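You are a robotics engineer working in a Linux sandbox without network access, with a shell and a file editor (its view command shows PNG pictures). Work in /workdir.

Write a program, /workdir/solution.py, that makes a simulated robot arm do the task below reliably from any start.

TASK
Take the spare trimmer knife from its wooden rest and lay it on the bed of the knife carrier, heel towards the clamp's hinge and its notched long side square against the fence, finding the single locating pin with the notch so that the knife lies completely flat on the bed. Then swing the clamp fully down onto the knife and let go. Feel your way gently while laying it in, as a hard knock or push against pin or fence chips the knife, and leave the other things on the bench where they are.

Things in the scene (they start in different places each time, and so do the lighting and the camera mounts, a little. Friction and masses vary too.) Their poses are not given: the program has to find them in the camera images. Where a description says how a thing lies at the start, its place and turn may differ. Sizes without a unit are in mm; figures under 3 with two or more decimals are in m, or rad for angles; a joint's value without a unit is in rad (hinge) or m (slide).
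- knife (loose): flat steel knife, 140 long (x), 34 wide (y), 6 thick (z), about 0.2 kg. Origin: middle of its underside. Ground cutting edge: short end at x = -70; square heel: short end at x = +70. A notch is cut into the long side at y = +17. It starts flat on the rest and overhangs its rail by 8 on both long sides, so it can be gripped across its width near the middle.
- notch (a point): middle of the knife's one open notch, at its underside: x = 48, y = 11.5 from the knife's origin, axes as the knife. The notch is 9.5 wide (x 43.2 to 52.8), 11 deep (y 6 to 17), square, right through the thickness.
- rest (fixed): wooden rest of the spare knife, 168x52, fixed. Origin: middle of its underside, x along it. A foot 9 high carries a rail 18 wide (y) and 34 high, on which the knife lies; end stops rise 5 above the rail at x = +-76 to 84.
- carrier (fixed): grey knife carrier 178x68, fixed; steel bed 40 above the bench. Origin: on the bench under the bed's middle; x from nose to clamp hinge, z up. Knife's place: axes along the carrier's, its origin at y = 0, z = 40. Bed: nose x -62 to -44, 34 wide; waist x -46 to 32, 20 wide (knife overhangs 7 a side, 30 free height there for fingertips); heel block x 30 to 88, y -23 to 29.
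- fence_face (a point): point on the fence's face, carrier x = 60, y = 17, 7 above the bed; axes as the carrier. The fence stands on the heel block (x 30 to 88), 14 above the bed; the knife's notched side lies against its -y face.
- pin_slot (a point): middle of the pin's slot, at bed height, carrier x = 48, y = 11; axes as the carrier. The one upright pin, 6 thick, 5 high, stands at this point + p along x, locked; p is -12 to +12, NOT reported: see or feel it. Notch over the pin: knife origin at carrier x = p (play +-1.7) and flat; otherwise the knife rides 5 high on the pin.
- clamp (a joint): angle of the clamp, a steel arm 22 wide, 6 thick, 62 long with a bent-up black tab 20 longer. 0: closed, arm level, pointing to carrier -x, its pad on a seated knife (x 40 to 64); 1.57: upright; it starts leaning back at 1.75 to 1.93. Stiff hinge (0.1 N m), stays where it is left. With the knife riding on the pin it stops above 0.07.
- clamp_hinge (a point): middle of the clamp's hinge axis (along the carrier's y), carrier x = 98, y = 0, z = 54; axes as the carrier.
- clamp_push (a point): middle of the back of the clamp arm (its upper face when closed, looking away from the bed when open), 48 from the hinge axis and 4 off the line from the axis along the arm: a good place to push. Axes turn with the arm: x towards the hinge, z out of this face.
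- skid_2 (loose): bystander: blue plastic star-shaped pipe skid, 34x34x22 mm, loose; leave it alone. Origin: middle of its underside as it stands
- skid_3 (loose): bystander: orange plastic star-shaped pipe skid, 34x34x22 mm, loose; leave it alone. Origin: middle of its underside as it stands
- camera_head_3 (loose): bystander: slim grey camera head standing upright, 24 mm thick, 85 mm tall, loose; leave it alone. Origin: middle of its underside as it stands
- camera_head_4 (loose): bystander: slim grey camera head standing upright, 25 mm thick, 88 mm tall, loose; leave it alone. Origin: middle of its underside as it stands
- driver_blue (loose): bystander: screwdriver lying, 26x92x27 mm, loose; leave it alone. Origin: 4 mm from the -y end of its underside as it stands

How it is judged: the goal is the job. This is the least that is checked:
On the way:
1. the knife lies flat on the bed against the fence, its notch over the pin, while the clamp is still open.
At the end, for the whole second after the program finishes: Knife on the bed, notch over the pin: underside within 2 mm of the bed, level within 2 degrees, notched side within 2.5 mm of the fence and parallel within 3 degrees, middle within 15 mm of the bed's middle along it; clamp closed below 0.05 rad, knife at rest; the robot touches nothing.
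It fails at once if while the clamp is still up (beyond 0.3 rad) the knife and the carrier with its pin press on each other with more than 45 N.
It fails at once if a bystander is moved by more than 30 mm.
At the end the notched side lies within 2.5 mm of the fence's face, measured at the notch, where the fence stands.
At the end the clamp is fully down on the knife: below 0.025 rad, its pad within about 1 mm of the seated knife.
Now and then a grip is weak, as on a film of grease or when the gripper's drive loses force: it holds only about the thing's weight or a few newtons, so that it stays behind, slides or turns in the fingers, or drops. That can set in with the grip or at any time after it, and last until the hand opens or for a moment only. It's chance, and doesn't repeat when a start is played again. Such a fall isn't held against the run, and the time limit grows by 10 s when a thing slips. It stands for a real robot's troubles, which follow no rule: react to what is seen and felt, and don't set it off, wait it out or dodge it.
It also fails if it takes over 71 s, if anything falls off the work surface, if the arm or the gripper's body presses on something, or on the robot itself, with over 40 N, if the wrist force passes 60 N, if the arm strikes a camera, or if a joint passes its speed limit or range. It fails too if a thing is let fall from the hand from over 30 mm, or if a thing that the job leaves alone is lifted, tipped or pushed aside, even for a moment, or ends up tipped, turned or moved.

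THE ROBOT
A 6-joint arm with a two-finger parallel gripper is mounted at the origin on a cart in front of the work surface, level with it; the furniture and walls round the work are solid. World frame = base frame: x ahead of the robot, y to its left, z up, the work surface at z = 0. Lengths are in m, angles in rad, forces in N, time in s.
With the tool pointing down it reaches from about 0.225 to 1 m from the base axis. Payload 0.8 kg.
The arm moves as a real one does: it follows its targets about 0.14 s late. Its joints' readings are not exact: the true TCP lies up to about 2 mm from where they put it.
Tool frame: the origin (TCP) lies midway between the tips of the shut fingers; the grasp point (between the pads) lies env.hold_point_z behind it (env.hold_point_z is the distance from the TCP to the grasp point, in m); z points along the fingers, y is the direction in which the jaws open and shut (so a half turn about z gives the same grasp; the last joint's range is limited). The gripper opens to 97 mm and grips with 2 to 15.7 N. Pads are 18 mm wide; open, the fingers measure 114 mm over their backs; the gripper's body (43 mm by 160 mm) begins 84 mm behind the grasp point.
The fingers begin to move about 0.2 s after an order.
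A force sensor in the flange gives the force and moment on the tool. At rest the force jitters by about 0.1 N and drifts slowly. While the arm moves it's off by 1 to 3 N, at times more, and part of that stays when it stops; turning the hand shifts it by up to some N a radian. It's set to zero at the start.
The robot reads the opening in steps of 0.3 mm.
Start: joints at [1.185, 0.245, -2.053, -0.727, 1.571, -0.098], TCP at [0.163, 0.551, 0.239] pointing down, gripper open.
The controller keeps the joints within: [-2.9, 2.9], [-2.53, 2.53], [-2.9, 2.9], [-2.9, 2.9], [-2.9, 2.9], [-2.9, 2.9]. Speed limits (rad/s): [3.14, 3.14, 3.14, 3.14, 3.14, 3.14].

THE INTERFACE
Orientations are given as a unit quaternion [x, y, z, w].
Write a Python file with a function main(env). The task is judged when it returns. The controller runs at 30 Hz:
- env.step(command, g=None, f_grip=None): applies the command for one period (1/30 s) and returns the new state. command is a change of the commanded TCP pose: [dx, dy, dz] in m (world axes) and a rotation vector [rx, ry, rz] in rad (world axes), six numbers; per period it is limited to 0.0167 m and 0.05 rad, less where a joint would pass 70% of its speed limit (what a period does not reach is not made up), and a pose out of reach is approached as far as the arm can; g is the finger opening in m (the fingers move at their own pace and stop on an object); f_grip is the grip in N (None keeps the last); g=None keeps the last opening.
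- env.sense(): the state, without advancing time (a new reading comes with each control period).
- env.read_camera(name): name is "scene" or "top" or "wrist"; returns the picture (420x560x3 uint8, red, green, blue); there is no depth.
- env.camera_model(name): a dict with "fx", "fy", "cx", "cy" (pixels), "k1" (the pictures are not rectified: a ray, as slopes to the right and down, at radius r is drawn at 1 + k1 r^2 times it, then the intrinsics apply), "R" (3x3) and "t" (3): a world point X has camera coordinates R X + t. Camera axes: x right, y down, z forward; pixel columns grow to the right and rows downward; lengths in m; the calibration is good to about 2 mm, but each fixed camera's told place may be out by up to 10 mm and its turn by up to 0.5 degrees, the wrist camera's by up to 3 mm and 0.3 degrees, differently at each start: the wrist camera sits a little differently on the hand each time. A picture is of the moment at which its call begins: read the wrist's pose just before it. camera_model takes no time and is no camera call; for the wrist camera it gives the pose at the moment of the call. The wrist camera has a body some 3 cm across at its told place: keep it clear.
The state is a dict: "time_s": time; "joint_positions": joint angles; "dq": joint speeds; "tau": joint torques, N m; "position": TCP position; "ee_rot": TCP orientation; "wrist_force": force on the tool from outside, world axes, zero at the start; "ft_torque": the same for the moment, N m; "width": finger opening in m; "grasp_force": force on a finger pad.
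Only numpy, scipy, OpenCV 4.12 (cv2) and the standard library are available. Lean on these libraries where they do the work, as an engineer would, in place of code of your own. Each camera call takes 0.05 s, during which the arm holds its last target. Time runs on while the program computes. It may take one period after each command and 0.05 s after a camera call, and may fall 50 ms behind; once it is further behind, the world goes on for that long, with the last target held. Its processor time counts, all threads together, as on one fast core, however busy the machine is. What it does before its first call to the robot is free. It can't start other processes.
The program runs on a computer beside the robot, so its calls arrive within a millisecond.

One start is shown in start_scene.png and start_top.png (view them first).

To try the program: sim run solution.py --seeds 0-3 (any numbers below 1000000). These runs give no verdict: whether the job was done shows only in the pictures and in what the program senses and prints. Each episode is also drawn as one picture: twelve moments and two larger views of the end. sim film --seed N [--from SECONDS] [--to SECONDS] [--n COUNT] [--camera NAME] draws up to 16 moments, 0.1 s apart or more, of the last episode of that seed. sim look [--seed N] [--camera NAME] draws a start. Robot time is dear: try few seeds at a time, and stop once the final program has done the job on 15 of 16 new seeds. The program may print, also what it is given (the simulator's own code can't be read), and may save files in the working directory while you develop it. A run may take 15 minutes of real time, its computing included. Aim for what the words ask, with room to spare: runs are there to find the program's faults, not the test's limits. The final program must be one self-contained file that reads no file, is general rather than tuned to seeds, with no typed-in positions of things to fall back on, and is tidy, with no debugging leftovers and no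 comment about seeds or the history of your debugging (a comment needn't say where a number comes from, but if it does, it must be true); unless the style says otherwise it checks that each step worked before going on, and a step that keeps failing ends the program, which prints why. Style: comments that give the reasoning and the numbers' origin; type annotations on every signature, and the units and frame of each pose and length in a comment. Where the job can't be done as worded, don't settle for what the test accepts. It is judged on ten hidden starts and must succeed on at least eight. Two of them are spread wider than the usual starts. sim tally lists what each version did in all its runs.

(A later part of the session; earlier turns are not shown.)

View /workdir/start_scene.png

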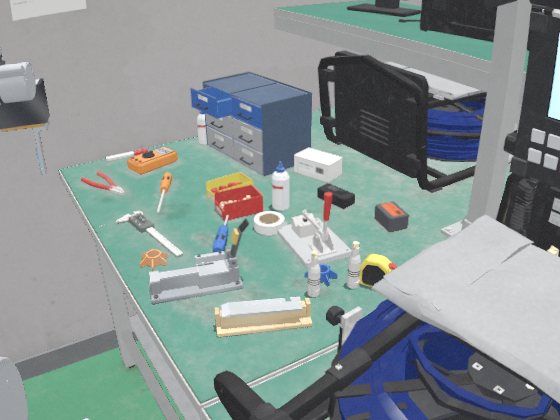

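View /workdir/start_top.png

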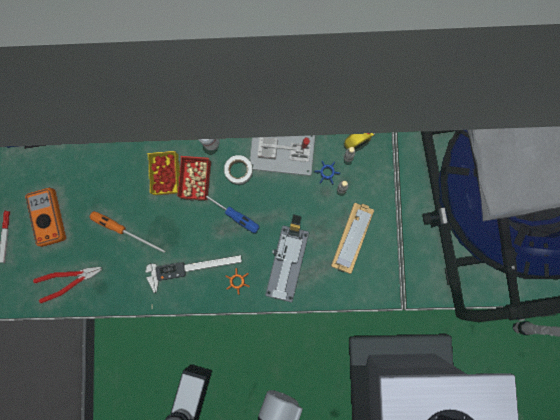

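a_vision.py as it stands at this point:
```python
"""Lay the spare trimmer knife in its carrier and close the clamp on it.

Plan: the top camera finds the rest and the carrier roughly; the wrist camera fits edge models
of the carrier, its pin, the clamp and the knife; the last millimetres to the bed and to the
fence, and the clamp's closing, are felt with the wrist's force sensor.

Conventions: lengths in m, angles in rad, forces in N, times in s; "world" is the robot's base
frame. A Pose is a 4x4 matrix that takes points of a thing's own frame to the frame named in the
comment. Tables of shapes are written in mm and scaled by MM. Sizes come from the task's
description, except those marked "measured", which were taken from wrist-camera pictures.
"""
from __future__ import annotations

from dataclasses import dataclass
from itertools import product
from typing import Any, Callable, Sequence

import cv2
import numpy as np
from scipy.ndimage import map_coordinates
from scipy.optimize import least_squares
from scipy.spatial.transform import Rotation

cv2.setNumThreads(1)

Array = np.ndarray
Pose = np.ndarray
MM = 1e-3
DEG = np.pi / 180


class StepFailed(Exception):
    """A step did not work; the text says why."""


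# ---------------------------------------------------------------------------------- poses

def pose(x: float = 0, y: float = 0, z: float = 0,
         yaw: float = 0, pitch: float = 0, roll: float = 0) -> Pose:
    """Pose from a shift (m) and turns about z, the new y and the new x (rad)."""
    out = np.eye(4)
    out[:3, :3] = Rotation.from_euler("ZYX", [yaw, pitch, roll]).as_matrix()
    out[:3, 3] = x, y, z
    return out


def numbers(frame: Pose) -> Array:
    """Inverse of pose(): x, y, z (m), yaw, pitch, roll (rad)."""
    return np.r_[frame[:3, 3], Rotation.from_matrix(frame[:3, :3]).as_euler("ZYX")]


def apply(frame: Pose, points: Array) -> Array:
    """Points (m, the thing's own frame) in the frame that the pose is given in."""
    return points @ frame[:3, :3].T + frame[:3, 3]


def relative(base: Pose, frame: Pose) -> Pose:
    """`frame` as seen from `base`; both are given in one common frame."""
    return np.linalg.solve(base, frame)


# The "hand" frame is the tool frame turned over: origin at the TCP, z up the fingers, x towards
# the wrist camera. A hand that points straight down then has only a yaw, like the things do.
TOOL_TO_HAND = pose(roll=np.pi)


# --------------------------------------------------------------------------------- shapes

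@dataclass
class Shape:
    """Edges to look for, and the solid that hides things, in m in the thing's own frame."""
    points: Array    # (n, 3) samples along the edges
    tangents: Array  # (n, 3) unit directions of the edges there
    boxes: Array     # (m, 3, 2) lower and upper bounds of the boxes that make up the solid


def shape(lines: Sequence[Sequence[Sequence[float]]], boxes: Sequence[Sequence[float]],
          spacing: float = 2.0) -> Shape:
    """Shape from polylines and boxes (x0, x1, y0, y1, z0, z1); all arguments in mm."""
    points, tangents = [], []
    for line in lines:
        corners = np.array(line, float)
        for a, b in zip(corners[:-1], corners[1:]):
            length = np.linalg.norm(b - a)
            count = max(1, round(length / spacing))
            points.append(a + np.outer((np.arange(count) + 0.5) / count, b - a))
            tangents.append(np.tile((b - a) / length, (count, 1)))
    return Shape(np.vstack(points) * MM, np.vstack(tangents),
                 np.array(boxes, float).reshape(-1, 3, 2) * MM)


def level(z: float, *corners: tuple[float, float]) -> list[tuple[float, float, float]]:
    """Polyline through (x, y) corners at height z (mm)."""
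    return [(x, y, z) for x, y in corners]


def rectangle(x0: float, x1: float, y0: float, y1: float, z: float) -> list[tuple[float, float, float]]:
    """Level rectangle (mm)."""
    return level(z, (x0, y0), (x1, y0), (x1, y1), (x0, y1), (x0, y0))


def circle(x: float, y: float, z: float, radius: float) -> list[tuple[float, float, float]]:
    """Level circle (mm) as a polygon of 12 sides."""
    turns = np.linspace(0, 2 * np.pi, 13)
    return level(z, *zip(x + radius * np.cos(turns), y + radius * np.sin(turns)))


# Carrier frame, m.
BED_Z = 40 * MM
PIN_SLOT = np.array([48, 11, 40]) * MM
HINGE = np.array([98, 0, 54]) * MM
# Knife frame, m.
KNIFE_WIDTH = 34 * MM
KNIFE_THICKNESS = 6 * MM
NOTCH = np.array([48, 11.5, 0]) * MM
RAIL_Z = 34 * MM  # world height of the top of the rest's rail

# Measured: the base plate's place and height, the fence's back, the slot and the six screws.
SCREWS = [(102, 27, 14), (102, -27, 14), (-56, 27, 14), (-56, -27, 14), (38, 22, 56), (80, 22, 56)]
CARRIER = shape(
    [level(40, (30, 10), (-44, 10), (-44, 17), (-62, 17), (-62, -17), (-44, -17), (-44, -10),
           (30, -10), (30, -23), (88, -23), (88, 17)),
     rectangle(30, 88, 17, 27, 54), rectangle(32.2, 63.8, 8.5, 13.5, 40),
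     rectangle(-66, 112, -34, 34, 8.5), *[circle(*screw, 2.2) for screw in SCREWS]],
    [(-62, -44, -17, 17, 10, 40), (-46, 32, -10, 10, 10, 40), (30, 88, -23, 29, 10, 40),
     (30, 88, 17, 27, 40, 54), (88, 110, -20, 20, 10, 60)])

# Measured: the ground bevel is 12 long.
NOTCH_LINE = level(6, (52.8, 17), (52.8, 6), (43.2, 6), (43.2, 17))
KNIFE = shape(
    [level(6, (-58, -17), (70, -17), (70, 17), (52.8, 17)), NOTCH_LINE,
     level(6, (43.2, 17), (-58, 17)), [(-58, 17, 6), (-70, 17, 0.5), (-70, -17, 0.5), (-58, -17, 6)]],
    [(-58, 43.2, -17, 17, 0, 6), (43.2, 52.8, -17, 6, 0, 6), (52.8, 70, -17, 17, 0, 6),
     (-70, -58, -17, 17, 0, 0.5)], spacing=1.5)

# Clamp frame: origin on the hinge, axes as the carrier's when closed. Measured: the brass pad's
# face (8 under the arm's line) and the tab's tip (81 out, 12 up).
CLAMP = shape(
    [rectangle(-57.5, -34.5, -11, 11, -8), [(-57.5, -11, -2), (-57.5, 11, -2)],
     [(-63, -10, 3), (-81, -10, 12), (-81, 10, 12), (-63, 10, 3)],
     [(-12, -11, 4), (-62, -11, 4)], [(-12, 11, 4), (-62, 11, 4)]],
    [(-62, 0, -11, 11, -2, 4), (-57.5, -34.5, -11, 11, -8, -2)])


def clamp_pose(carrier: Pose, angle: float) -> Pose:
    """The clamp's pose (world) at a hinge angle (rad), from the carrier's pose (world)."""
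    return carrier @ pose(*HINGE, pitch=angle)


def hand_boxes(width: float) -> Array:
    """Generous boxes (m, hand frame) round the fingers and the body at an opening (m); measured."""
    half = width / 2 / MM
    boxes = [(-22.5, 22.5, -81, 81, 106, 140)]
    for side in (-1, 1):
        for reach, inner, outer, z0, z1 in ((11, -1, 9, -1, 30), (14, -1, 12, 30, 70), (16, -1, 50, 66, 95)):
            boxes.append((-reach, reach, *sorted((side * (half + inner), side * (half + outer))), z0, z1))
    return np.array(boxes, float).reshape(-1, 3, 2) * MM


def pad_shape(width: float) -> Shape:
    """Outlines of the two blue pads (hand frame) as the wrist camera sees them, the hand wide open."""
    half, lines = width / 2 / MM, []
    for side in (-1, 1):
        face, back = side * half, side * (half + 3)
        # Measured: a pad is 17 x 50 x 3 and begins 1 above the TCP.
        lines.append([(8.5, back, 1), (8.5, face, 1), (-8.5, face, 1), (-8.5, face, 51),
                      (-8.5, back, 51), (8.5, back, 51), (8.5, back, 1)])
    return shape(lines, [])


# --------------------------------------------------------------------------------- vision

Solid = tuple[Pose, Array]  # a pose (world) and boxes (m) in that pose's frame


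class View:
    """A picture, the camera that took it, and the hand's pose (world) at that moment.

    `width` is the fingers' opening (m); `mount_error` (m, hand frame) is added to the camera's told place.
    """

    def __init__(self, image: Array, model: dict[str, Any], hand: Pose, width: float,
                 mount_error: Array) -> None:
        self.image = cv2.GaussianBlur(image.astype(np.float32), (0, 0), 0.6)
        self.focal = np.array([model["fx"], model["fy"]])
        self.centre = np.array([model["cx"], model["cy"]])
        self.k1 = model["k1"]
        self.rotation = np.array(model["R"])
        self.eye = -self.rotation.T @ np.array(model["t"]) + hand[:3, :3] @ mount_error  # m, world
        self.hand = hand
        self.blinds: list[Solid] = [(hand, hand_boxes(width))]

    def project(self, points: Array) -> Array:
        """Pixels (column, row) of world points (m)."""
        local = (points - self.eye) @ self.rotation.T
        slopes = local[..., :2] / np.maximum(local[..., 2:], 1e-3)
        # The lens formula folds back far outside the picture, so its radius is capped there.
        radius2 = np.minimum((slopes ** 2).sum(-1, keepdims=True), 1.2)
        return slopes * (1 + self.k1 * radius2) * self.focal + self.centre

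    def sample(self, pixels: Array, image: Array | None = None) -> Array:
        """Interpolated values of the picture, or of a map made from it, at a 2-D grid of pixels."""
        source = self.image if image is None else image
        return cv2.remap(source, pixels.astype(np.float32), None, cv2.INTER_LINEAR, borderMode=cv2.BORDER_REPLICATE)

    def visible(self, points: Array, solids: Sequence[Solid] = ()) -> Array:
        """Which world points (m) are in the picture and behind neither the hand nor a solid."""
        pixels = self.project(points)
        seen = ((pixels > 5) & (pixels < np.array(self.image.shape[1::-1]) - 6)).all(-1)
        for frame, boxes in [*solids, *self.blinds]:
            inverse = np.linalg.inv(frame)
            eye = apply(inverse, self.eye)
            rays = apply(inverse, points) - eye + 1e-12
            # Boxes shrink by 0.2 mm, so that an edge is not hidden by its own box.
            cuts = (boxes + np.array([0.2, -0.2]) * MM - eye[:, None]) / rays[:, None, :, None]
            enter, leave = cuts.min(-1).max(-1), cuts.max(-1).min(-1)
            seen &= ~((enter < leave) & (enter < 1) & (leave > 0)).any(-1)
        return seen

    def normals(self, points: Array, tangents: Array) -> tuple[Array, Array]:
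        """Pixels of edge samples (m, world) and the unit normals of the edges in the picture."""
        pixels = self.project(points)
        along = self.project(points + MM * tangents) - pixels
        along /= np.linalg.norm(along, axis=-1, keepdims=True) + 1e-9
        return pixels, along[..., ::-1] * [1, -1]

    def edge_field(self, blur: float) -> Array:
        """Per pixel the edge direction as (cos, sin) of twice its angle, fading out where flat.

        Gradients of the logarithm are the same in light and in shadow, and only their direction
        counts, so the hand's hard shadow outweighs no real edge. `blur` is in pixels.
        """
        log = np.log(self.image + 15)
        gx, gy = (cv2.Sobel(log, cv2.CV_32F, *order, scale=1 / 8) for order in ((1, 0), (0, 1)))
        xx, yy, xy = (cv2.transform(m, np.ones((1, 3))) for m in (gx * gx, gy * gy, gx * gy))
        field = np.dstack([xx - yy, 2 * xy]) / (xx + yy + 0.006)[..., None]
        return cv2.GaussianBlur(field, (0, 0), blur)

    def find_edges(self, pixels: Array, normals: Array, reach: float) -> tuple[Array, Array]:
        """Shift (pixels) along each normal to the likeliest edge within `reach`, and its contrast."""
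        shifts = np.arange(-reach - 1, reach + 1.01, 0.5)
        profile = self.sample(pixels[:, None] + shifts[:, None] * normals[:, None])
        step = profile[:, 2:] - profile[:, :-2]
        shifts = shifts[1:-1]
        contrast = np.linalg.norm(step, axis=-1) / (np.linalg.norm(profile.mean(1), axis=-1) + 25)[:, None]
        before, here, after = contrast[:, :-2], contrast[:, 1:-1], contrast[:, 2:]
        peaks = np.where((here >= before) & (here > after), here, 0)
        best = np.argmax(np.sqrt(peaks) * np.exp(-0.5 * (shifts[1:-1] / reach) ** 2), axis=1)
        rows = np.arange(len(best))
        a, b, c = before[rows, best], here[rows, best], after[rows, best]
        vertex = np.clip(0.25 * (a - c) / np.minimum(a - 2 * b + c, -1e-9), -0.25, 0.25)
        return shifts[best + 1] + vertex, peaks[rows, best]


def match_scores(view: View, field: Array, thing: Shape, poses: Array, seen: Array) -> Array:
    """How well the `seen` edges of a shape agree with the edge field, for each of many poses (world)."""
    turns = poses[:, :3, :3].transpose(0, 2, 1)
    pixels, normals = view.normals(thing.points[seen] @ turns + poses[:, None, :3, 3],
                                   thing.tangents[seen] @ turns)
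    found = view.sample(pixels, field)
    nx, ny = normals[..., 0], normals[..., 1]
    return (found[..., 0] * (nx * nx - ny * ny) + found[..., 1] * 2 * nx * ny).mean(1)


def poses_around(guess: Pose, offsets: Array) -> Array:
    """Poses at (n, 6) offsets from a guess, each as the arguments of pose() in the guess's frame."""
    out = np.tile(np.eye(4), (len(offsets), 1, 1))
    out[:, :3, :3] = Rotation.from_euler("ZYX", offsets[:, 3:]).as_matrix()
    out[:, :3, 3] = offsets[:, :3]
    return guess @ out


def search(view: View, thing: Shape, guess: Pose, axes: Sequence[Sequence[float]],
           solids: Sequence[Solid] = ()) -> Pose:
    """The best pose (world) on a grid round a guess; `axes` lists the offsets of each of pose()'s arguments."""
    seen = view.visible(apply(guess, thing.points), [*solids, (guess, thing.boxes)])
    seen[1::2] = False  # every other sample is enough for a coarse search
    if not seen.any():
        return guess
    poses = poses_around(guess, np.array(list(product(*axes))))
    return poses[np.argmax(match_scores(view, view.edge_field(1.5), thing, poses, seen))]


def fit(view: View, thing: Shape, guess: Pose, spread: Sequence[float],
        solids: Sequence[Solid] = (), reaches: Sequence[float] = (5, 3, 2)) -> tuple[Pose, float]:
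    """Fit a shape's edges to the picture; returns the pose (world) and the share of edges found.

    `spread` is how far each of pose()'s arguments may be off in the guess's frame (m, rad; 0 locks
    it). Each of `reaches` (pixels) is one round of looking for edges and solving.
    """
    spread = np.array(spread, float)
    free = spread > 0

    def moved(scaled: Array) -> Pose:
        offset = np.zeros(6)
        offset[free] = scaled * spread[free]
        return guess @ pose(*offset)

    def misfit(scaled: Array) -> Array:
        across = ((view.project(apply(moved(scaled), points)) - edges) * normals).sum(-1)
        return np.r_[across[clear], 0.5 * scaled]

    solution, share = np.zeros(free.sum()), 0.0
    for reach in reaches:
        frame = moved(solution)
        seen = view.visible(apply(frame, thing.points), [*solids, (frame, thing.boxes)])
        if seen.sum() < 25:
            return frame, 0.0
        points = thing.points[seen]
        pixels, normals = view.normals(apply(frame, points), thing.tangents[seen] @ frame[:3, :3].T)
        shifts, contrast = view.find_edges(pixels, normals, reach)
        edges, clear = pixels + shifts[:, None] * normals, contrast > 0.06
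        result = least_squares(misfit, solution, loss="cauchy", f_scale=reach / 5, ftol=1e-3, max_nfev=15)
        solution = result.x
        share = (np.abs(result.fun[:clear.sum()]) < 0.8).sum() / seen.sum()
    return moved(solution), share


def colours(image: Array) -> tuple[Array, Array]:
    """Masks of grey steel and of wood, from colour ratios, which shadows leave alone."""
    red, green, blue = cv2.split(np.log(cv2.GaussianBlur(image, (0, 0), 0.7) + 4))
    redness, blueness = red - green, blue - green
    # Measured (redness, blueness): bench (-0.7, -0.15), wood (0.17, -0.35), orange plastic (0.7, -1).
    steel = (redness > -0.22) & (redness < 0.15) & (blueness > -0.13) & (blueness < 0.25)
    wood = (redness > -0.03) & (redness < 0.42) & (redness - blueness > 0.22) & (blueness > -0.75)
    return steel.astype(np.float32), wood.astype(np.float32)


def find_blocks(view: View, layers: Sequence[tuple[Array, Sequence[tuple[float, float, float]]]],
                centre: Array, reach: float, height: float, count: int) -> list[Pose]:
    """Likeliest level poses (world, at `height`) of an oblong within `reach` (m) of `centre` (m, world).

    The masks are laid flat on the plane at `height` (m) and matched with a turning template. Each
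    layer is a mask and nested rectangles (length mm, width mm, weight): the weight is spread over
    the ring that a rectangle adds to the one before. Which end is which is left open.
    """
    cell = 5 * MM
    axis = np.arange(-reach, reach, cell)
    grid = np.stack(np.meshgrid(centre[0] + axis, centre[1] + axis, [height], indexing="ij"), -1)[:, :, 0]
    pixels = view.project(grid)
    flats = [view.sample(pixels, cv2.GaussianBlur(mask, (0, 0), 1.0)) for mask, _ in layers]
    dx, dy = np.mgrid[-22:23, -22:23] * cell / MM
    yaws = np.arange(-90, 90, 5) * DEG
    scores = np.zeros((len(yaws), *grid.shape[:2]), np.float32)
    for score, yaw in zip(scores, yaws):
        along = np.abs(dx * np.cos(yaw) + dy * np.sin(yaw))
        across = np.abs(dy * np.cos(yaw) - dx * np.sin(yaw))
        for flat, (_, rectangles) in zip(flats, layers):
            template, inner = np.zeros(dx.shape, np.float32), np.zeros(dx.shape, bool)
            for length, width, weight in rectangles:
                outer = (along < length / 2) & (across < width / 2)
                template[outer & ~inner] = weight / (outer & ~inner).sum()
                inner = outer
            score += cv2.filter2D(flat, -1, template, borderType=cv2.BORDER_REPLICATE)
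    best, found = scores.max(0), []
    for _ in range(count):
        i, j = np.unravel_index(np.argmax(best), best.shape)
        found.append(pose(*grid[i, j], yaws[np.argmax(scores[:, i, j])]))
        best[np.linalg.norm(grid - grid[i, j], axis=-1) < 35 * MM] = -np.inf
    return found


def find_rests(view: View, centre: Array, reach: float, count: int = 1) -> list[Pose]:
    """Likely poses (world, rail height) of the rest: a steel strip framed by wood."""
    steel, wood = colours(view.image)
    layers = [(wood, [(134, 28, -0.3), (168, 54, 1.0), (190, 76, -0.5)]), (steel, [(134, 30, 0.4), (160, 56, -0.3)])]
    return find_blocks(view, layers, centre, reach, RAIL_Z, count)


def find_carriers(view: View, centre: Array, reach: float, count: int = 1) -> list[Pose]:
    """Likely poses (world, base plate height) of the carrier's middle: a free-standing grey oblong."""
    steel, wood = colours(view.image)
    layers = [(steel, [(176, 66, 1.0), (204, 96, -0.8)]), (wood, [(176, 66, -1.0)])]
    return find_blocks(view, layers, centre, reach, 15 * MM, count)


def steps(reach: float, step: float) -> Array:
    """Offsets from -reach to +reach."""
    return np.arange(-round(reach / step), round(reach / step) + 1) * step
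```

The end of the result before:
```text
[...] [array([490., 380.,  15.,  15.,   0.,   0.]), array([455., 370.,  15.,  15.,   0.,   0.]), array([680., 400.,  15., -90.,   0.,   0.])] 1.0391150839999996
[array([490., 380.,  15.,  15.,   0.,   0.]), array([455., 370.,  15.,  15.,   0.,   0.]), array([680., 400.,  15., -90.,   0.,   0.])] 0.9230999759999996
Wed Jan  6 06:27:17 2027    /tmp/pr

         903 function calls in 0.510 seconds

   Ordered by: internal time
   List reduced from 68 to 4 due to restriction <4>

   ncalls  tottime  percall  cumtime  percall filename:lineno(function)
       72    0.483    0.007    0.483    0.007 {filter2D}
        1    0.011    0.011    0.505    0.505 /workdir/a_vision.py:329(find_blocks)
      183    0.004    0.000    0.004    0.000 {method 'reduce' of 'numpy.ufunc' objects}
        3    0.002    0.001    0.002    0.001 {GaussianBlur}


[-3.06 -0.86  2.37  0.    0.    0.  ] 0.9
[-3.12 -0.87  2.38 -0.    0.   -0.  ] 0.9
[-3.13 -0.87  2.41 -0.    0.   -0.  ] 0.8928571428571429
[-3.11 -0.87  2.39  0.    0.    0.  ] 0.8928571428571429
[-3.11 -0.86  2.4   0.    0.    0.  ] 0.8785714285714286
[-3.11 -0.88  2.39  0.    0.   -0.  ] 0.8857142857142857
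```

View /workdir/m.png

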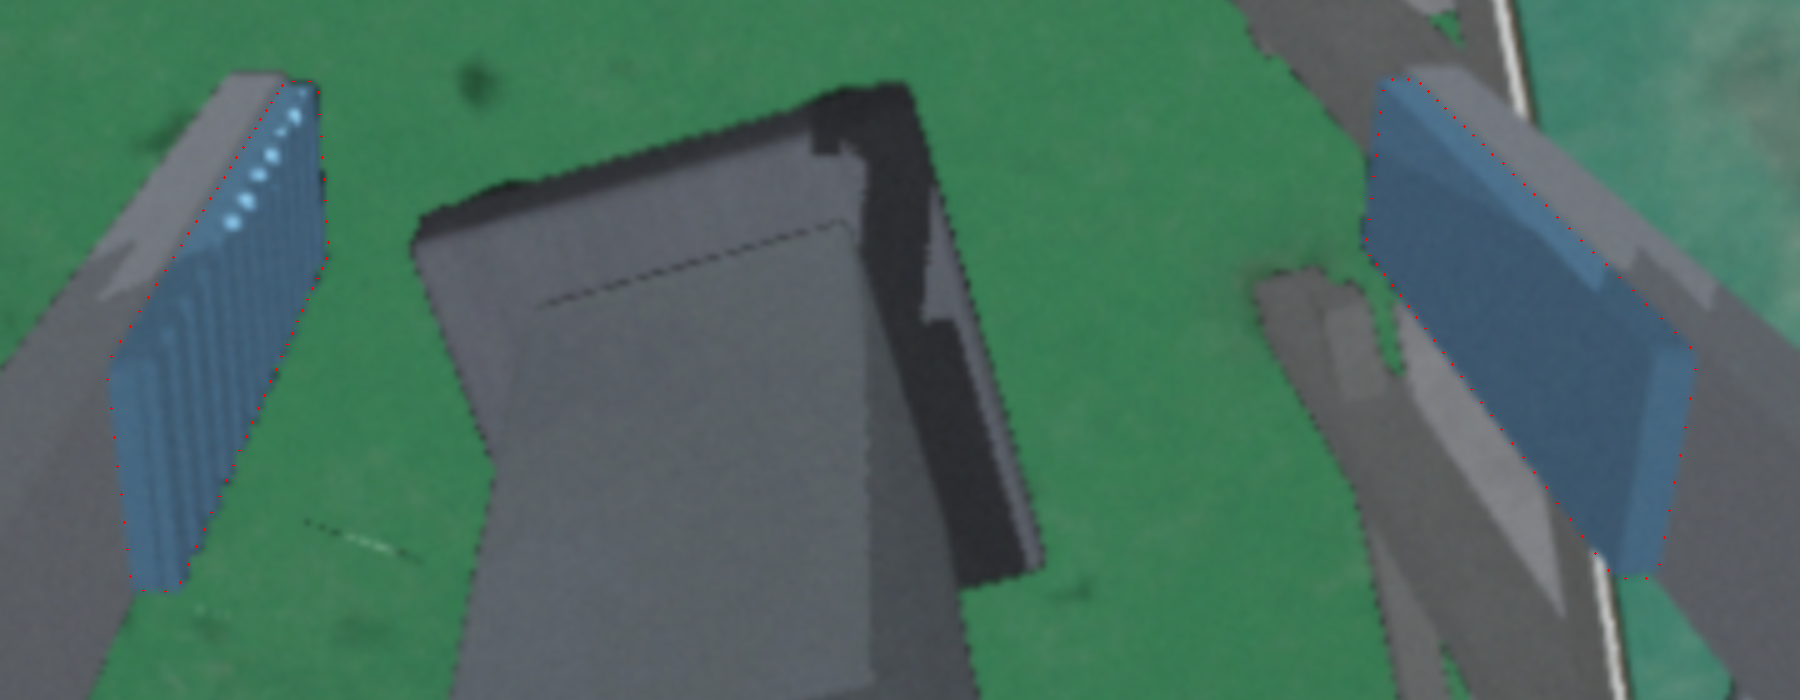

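```bash
cd /workdir; python3 - <<'E'
s=open('a_vision.py').read()
def rep(a,b):
    global s
    assert s.count(a)==1,a
    s=s.replace(a,b)
rep("from scipy.ndimage import map_coordinates\n","from scipy.ndimage import uniform_filter1d\n")
rep("from scipy.spatial","from scipy.signal import fftconvolve\nfrom scipy.spatial")
rep("""    cell = 5 * MM
    axis = np.arange(-reach, reach, cell)
""","""    cell, half = 5 * MM, 22  # the template spans +-22 cells, enough for the carrier and its margin
    axis = steps(reach + half * cell, cell)
""")
rep("""    dx, dy = np.mgrid[-22:23, -22:23] * cell / MM
""","""    grid = grid[half:-half, half:-half]
    dx, dy = np.mgrid[-half:half + 1, -half:half + 1] * cell / MM
""")
rep("cv2.filter2D(flat, -1, template, borderType=cv2.BORDER_REPLICATE)",'fftconvolve(flat, template, "valid")')
open('a_vision.py','w').write(s)
E
cat > b_task.py <<'E'


def find_pin(view: View, carrier: Pose) -> tuple[float, float]:
    """The pin's shift p (m) along its slot, and how much brighter than the slot it is (a ratio)."""
    along = steps(15 * MM, 0.1 * MM)
    # The pin's rounded head shows about 4 above the bed.
    grid = np.stack(np.meshgrid(along, steps(1 * MM, 0.5 * MM), [4 * MM], indexing="ij"), -1)[:, :, 0]
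    profile = view.sample(view.project(apply(carrier, PIN_SLOT + grid))).mean((1, 2))
    dark = np.percentile(profile, 30)
    # Clipping makes a half-shaded pin as even as a lit one; the window is the pin's 6 mm.
    bright = np.clip(profile - dark, 0, 45)
    window = uniform_filter1d(bright, 61)
    window[np.abs(along) > 12.3 * MM] = 0
    best = np.argmax(window)
    shift = along[window > 0.97 * window[best]].mean()
    return float(shift), float((profile[best] + 5) / (dark + 5))


def find_clamp_angle(view: View, carrier: Pose) -> float:
    """The clamp's angle (rad): the one at which its visible edges match the picture best."""
    field, angles, scores = view.edge_field(1.0), np.arange(-0.04, 2.0, 0.02), []
    for angle in angles:
        frame = clamp_pose(carrier, angle)
        seen = view.visible(apply(frame, CLAMP.points), [(frame, CLAMP.boxes)])
        scores.append(match_scores(view, field, CLAMP, frame[None], seen)[0] if seen.sum() > 20 else -1)
    return float(angles[np.argmax(scores)])


# ------------------------------------------------------------------------------------ arm

PERIOD = 1 / 30
LAG_STEPS = 6  # periods until the arm, 0.14 s late, has all but caught up


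class Arm:
    """Moves, guarded moves and pictures. All poses are the hand frame's, in the world."""

    def __init__(self, env: Any) -> None:
        self.env = env
        self.state = env.sense()
        self.target = numbers(self.hand)  # what has been commanded, as the arguments of pose()
        self.trim = np.zeros(3)  # m, world: how far the command must lead for the TCP to arrive
        self.mount_error = np.zeros(3)  # m, hand frame: the wrist camera's true less its told place

    @property
    def hand(self) -> Pose:
        """The measured pose."""
        tool = pose(*self.state["position"])
        tool[:3, :3] = Rotation.from_quat(self.state["ee_rot"]).as_matrix()
        return tool @ TOOL_TO_HAND

    @property
    def aim(self) -> Pose:
        """The pose that the hand is being sent to."""
        return pose(*(self.target[:3] - self.trim), *self.target[3:])

    def command(self, target: Array, width: float | None = None, grip: float | None = None) -> None:
        """One control period towards `target` (arguments of pose()), with an opening (m) and grip (N)."""
        turn = Rotation.from_euler("ZYX", target[3:]) * Rotation.from_euler("ZYX", self.target[3:]).inv()
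        self.state = self.env.step(np.r_[target[:3] - self.target[:3], turn.as_rotvec()], width, grip)
        self.target = target.copy()

    def hold(self, periods: int) -> Array:
        """Stand still; returns the mean wrist force (N, world) of the later half."""
        forces = []
        for _ in range(periods):
            self.command(self.target)
            forces.append(self.state["wrist_force"])
        return np.mean(forces[periods // 2:], axis=0)

    def follow(self, goals: Sequence[Pose], speed: float = 0.25, blend: float = 0.33,
               stop: Callable[[], bool] | None = None, width: float | None = None) -> bool:
        """Pass through poses at `speed` (m/s), rounding starts, corners and stops over `blend` s.

        Returns False if `stop` cut the move short. Yaw is counted from the arm's bearing, so the
        last joint never goes round the wrong way into its limit.
        """
        knots = [self.target]
        for goal in goals:
            knot = numbers(goal)
            bearing = np.arctan2(knot[1], knot[0])
            knot[3] = bearing + wrapped(knot[3] - bearing)
            knot[:3] += self.trim
            knots.append(knot)
        legs = np.diff(knots, axis=0)
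        turn_rate = 1.1  # rad/s, under the controller's 1.5
        durations = np.maximum(np.linalg.norm(legs[:, :3], axis=1) / speed,
                               np.linalg.norm(legs[:, 3:], axis=1) / turn_rate)
        times = np.r_[0, np.cumsum(durations + 1e-6)]
        window = round(blend / PERIOD) // 2 * 2 + 1
        clock = np.arange(-(window // 2), np.ceil(times[-1] / PERIOD) + window // 2 + 1) * PERIOD
        path = np.column_stack([np.interp(clock, times, column) for column in np.transpose(knots)])
        for target in uniform_filter1d(path, window, axis=0, mode="nearest")[1:]:
            self.command(target, width)
            if stop is not None and stop():
                return False
        return True

    def settle(self) -> None:
        """Wait for the arm to arrive, then take out what sag and friction leave. For free space only."""
        self.hold(LAG_STEPS + 2)
        error = np.clip(self.aim[:3, 3] - self.hand[:3, 3], -3 * MM, 3 * MM)
        self.trim += error
        self.command(self.target + np.r_[error, 0, 0, 0])
        self.hold(LAG_STEPS)

    def feel(self, direction: Array, distance: float, speed: float, force: float) -> bool:
        """Creep along a unit `direction` (world) at `speed` (m/s), at most `distance` (m).

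        Returns True once something pushes back with `force` (N). The sensor's offset changes as
        the arm gets under way, so a reading that does not last when the arm stands is no contact.
        """
        zero = self.hold(4)
        stride = np.r_[direction * speed * PERIOD, 0, 0, 0]
        for _ in range(round(distance / speed / PERIOD)):
            self.command(self.target + stride)
            if (zero - self.state["wrist_force"]) @ direction > force:
                if (zero - self.hold(LAG_STEPS)) @ direction > force:
                    return True
        return bool((zero - self.hold(LAG_STEPS + 2)) @ direction > force)

    def set_fingers(self, width: float, grip: float | None = None) -> float:
        """Order an opening (m) and a grip (N), wait until the fingers stand and return their opening."""
        widths = []
        # The fingers start 0.2 s late, and the opening is read in steps of 0.3 mm.
        while len(widths) < 10 or (np.ptp(widths[-4:]) > 0.4 * MM and len(widths) < 75):
            self.command(self.target, width, grip)
            widths.append(self.state["width"])
        return widths[-1]

    def look(self, camera: str = "wrist") -> View:
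        """Take a picture."""
        self.state = self.env.sense()
        model = self.env.camera_model(camera)
        error = self.mount_error if camera == "wrist" else np.zeros(3)
        return View(self.env.read_camera(camera), model, self.hand, self.state["width"], error)


def wrapped(angle: float) -> float:
    """An angle (rad) brought into -pi to pi."""
    return (angle + np.pi) % (2 * np.pi) - np.pi


def upright(frame: Pose, z: float) -> Pose:
    """A level pose at height z (m, world) with the place and the yaw of `frame` (world)."""
    x, y, _, yaw, _, _ = numbers(frame)
    return pose(x, y, z, yaw)


# ----------------------------------------------------------------------------------- task

UP = np.array([0.0, 0.0, 1.0])
SURVEY_Z = 0.21
TRAVEL_Z = 0.15
LOOK_Z = 0.08
CARRY_Z = 0.108
GRIP_DEPTH = 12 * MM
GRIP_FORCE = 15.7
JAWS = 52 * MM
FENCE_GAP = 2.5 * MM
LEVEL_SPREAD = (5 * MM, 5 * MM, 3 * MM, 3 * DEG, 0, 0)


def show(T):
    n = numbers(T)
    return np.round(np.r_[n[:3] / MM, n[3:] / DEG], 2)


class Job:
    def __init__(self, env: Any) -> None:
        self.arm = Arm(env)

    def say(self, *a):
        print(f"{self.arm.state['time_s']:5.1f}", *a)

    def calibrate(self) -> None:
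        view = self.arm.look()
        view.blinds = []
        pads = pad_shape(self.arm.state["width"])
        seen = search(view, pads, view.hand, [steps(4 * MM, MM)] * 2 + [steps(4 * MM, 2 * MM)] + [[0]] * 3)
        seen, share = fit(view, pads, seen, (3 * MM, 3 * MM, 3 * MM, 0, 0, 0))
        self.arm.mount_error = -relative(view.hand, seen)[:3, 3]
        self.say("mount", self.arm.mount_error / MM, share)

    def survey(self):
        arm = self.arm
        top = arm.look("top")
        rest = find_rests(top, np.array([0.55, top.eye[1]]), 0.45)[0]
        carrier = find_carriers(top, rest[:2, 3], 0.33)[0]
        middle = (rest[:2, 3] + carrier[:2, 3]) / 2
        arm.follow([pose(*middle, SURVEY_Z)], speed=0.35)
        arm.hold(LAG_STEPS + 2)
        view = arm.look()
        rest = find_rests(view, rest[:2, 3], 0.05)[0]
        carrier = find_carriers(view, carrier[:2, 3], 0.05)[0]
        grid = [steps(15 * MM, 3 * MM), steps(9 * MM, 3 * MM), [0], steps(8 * DEG, 2 * DEG), [0], [0]]
        r = [fit(view, CARRIER, search(view, CARRIER, upright(carrier, 0) @ pose(yaw=f) @ pose(-23 * MM), grid), LEVEL_SPREAD) for f in (0, np.pi)]
        self.say("carrier", [(show(a), round(b, 2)) for a, b in r])
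        self.carrier = max(r, key=lambda x: x[1])[0]
        r = [fit(view, KNIFE, search(view, KNIFE, rest @ pose(yaw=f), grid), LEVEL_SPREAD) for f in (0, np.pi)]
        self.say("knife", [(show(a), round(b, 2)) for a, b in r])
        return max(r, key=lambda x: x[1])[0]

    def inspect_carrier(self):
        arm = self.arm
        over = self.carrier @ pose(-12 * MM, 0)
        arm.follow([upright(over, TRAVEL_Z), upright(over, LOOK_Z)])
        arm.settle()
        view = arm.look()
        self.carrier, share = fit(view, CARRIER, self.carrier, LEVEL_SPREAD)
        self.pin, contrast = find_pin(view, self.carrier)
        self.clamp = find_clamp_angle(view, self.carrier)
        self.say("carrier", show(self.carrier), share, "pin", self.pin / MM, contrast, "clamp", self.clamp)

    def in_hand(self, guess):
        view = self.arm.look()
        knife, share = fit(view, KNIFE, view.hand @ guess, (4 * MM, 1 * MM, 4 * MM, 0.5 * DEG, 5 * DEG, 0.5 * DEG), reaches=(8, 5, 3, 2))
        held = relative(view.hand, knife)
        self.say("held", show(held), round(share, 2), self.arm.state["width"], self.arm.state["grasp_force"])
        return held, view

    def run(self):
        arm = self.arm
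        self.calibrate()
        knife = self.survey()
        self.inspect_carrier()
        arm.follow([upright(arm.aim, TRAVEL_Z), upright(knife, TRAVEL_Z), upright(knife, LOOK_Z)], width=JAWS)
        arm.settle()
        view = arm.look()
        knife, share = fit(view, KNIFE, knife, LEVEL_SPREAD)
        self.say("knife", show(knife), share)
        arm.follow([knife @ pose(z=-GRIP_DEPTH)], speed=0.1)
        arm.settle()
        w = arm.set_fingers(0, GRIP_FORCE)
        held, _ = self.in_hand(relative(arm.hand, knife))
        arm.follow([pose(z=9 * MM) @ arm.aim], speed=0.05)
        arm.hold(LAG_STEPS)
        held, _ = self.in_hand(held)
        seat = self.carrier @ pose(self.pin, 0, BED_Z)
        hover = seat @ pose(y=-FENCE_GAP, z=20 * MM)
        grip = np.linalg.inv(pose(*held[:3, 3]))
        here = relative(seat, arm.aim @ held)
        corner = seat @ pose(min(here[0, 3], 0), here[1, 3] * 0.8)
        way = [upright(arm.aim @ held, CARRY_Z), upright(corner, CARRY_Z), upright(hover, CARRY_Z), hover]
        ok = arm.follow([k @ grip for k in way], stop=lambda: arm.state["width"] < 0.028)
        if not ok:
            self.say("dropped"); arm.hold(15); arm.look(); arm.follow([upright(arm.aim, 0.17)], width=0.097); arm.hold(10); arm.look(); arm.look('scene'); return
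        arm.settle()
        held, view = self.in_hand(held)
        c2, share = fit(view, CARRIER, self.carrier, (2 * MM, 2 * MM, 1 * MM, 0.5 * DEG, 0, 0), [(view.hand @ held, KNIFE.boxes)], (3, 2))
        self.say("carrier again", show(relative(self.carrier, c2)), share)
        grip = np.linalg.inv(pose(*numbers(held)[:4]))
        arm.follow([seat @ pose(y=-FENCE_GAP, z=8 * MM) @ grip], speed=0.05)
        arm.settle()
        self.say("low", show(relative(seat, arm.hand @ held)))
        ok = arm.feel(-UP, 12 * MM, 8 * MM, 2.5)
        self.say("down", ok, show(relative(seat, arm.hand @ held)))
        held, view = self.in_hand(held)
        ok = arm.feel(seat[:3, 1], 6 * MM, 5 * MM, 4)
        self.say("fence", ok, show(relative(seat, arm.hand @ held)))
        held, view = self.in_hand(held)
        arm.set_fingers(JAWS)
        arm.follow([upright(arm.aim, LOOK_Z)], speed=0.12)
        arm.hold(LAG_STEPS)
        view = arm.look()
        knife, share = fit(view, KNIFE, seat, (3 * MM, 3 * MM, 3 * MM, 2 * DEG, 3 * DEG, 0))
        self.say("seated", show(relative(seat, knife)), share)
        hinge = self.carrier @ pose(*HINGE)
        back = -81 * MM * np.cos(self.clamp) + 12 * MM * np.sin(self.clamp) + 20 * MM
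        arm.follow([upright(arm.aim, 0.16), hinge @ pose(back, 0, 0.106), hinge @ pose(back, 0, 0.056)], width=0)
        arm.settle()
        arc = [hinge @ pose(9 * MM - r * np.cos(a), 0, r * np.sin(a)) for a, r in zip(np.linspace(np.pi / 2, 0.2, 12), np.linspace(0.056, 0.052, 12))]
        arm.follow(arc, speed=0.06)
        arm.hold(LAG_STEPS)
        self.say("arc", show(relative(hinge, arm.hand)))
        ok = arm.feel(-UP, 14 * MM, 8 * MM, 8)
        self.say("pressed", ok, show(relative(hinge, arm.hand)))
        arm.follow([upright(arm.aim, 0.09), upright(self.carrier, 0.10)], speed=0.12)
        arm.set_fingers(0.09)
        view = arm.look()
        self.say("clamp", find_clamp_angle(view, self.carrier))


def main(env: Any) -> None:
    Job(env).run()
E
cat > harness.py <<'E'

import pickle as _pk, traceback as _tb
_main=main
class _Env:
    def __init__(s,e): s.e=e; s.log=[]; s.pics=[]; s.hold_point_z=e.hold_point_z
    def step(s,c,g=None,f=None):
        st=s.e.step(c,g,f); s.log.append((np.array(c),g,f,st)); return st
    def sense(s): return s.e.sense()
    def camera_model(s,n): return s.e.camera_model(n)
    def read_camera(s,n):
        st=s.e.sense(); m=s.e.camera_model(n); im=s.e.read_camera(n); s.pics.append((n,st,m,im)); return im
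def main(env):
    e=_Env(env); tag='%05d'%(int(abs(env.camera_model('top')['t'][0])*1e7)%100000)
    print('tag',tag)
    try: _main(e)
    except Exception: _tb.print_exc(file=__import__('sys').stdout); raise
    finally: _pk.dump((e.pics,e.log),open(f'd/{tag}.pkl','wb'))
E
cat > mk.sh <<'E'
cat a_vision.py b_task.py > solution.py; cat solution.py harness.py > dev.py
E
sh mk.sh; sim run dev.py --seeds 0-1
```

```text
seed 0: stopped at 18.02 s: the force at the wrist passed 60 N (18.02 s, 0.84 s of it while the program computed)
  peaks (forces smoothed over 0.04 s; joint_speed as a share of its limit): {'wrist_N': 60.52, 'joint_speed': 0.33}
  printed:
    tag 10184
      0.0 mount [ 3.0829147   0.86249572 -2.37469756] 0.9214285714285714
      2.1 carrier [(array([407.51, 222.3 ,  -3.16, -16.27,   0.  ,   0.  ]), np.float64(0.79)), (array([437.31, 215.76,   6.23, 163.91,   0.  ,   0.  ]), np.float64(0.34))]
      2.1 knife [(array([489.02, 349.8 ,  33.71,  10.89,   0.  ,   0.  ]), np.float64(0.94)), (array([ 489.88,  350.3 ,   31.54, -168.95,    0.  ,    0.  ]), np.float64(0.79))]
      4.2 carrier [405.92 223.07  -3.25 -16.16   0.     0.  ] 0.7518518518518519 pin -10.150000000000002 5.813177585601807 clamp 1.64
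      6.4 knife [489.25 349.15  33.98  11.     0.     0.  ] 0.9676113360323887
      8.4 held [ 0.15  0.1  11.23 -0.06  0.22  0.09] 0.88 0.03372 15.698022544384003
      9.1 held [ 0.11  0.12 11.46 -0.1   0.5   0.16] 0.9 0.03372 15.69866269826889
     11.4 held [ 0.12  0.32 11.98 -0.11  0.35  2.19] 0.75 0.03372 15.698124468326569
     11.4 carrier again [-0.05  0.03  0.7  -0.08  0.    0.  ] 0.7003367003367004
     12.6 low [-1.58 -4.35  4.78 -0.04  0.51  1.95]
     13.8 down True [ 0.64 -1.7   2.44  0.01 -0.02  2.37]
     13.8 held [ 0.4   0.3  12.52 -0.14 -0.26  2.51] 0.7 0.03372 15.698893815279007
     14.9 fence True [ 1.83  0.12  2.96 -0.18 -0.87  2.53]
     14.9 held [ 0.53  0.28 12.42  0.2  -0.81 -0.11] 0.62 0.03372 15.709878355264664
     16.5 seated [ 1.19  0.28  0.74 -0.79  1.87 -0.  ] 0.8502024291497976
seed 1: stopped at 18.44 s: the force at the wrist passed 60 N (18.44 s, 0.57 s of it while the program computed)
  peaks (forces smoothed over 0.04 s; joint_speed as a share of its limit): {'wrist_N': 60.17, 'joint_speed': 0.21}
  printed:
    tag 90166
      0.0 mount [ 2.61088028 -2.17239049 -2.00467682] 0.9142857142857143
      2.2 carrier [(array([481.87, 344.28,  -3.44,   5.49,   0.  ,   0.  ]), np.float64(0.85)), (array([ 506.02,  347.29,   -6.89, -174.45,    0.  ,    0.  ]), np.float64(0.41))]
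      2.2 knife [(array([536.82, 161.76,  32.32,   3.62,   0.  ,   0.  ]), np.float64(0.98)), (array([ 537.58,  160.7 ,   29.12, -176.59,    0.  ,    0.  ]), np.float64(0.84))]
      4.2 carrier [481.65 343.84  -3.69   5.26   0.     0.  ] 0.722735674676525 pin 9.3 2.8669593334198 clamp 1.64
      6.4 knife [535.4  161.87  33.71   3.63   0.     0.  ] 0.9271255060728745
      8.3 held [ 1.470e+00  3.200e-01  1.413e+01 -1.000e-02  7.800e-01  3.730e+00] 0.89 0.03372 15.699889361858368
      9.1 held [ 1.49  0.29 13.91  0.03  0.67  3.68] 0.9 0.03372 15.700185298919678
     11.3 held [ 1.56  0.37 14.05  0.02  1.03  4.36] 0.76 0.03372 15.700023472309113
     11.3 carrier again [-0.41 -0.    0.78  0.04  0.    0.  ] 0.6570397111913358
     12.4 low [ 0.16 -2.03  7.33  0.01  0.87  4.36]
     13.5 down True [ 0.23 -2.01  2.98  0.06  0.72  4.43]
     13.5 held [ 1.68  0.42 14.02  0.32  0.18  4.5 ] 0.65 0.03372 15.700321197509766
     15.0 fence True [-1.16  0.52  0.46  0.21  0.22  4.25]
     15.0 held [ 2.16  0.46 17.01 -0.17  0.33  6.76] 0.74 0.03372 15.710390657186508
     16.6 seated [-0.61  0.14  0.94 -0.88  2.76  0.  ] 0.7611336032388664
seed 0 drawn, picture: /workdir/pics/film_4_0.png
seed 1 drawn, picture: /workdir/pics/film_4_1.png
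2 run
```

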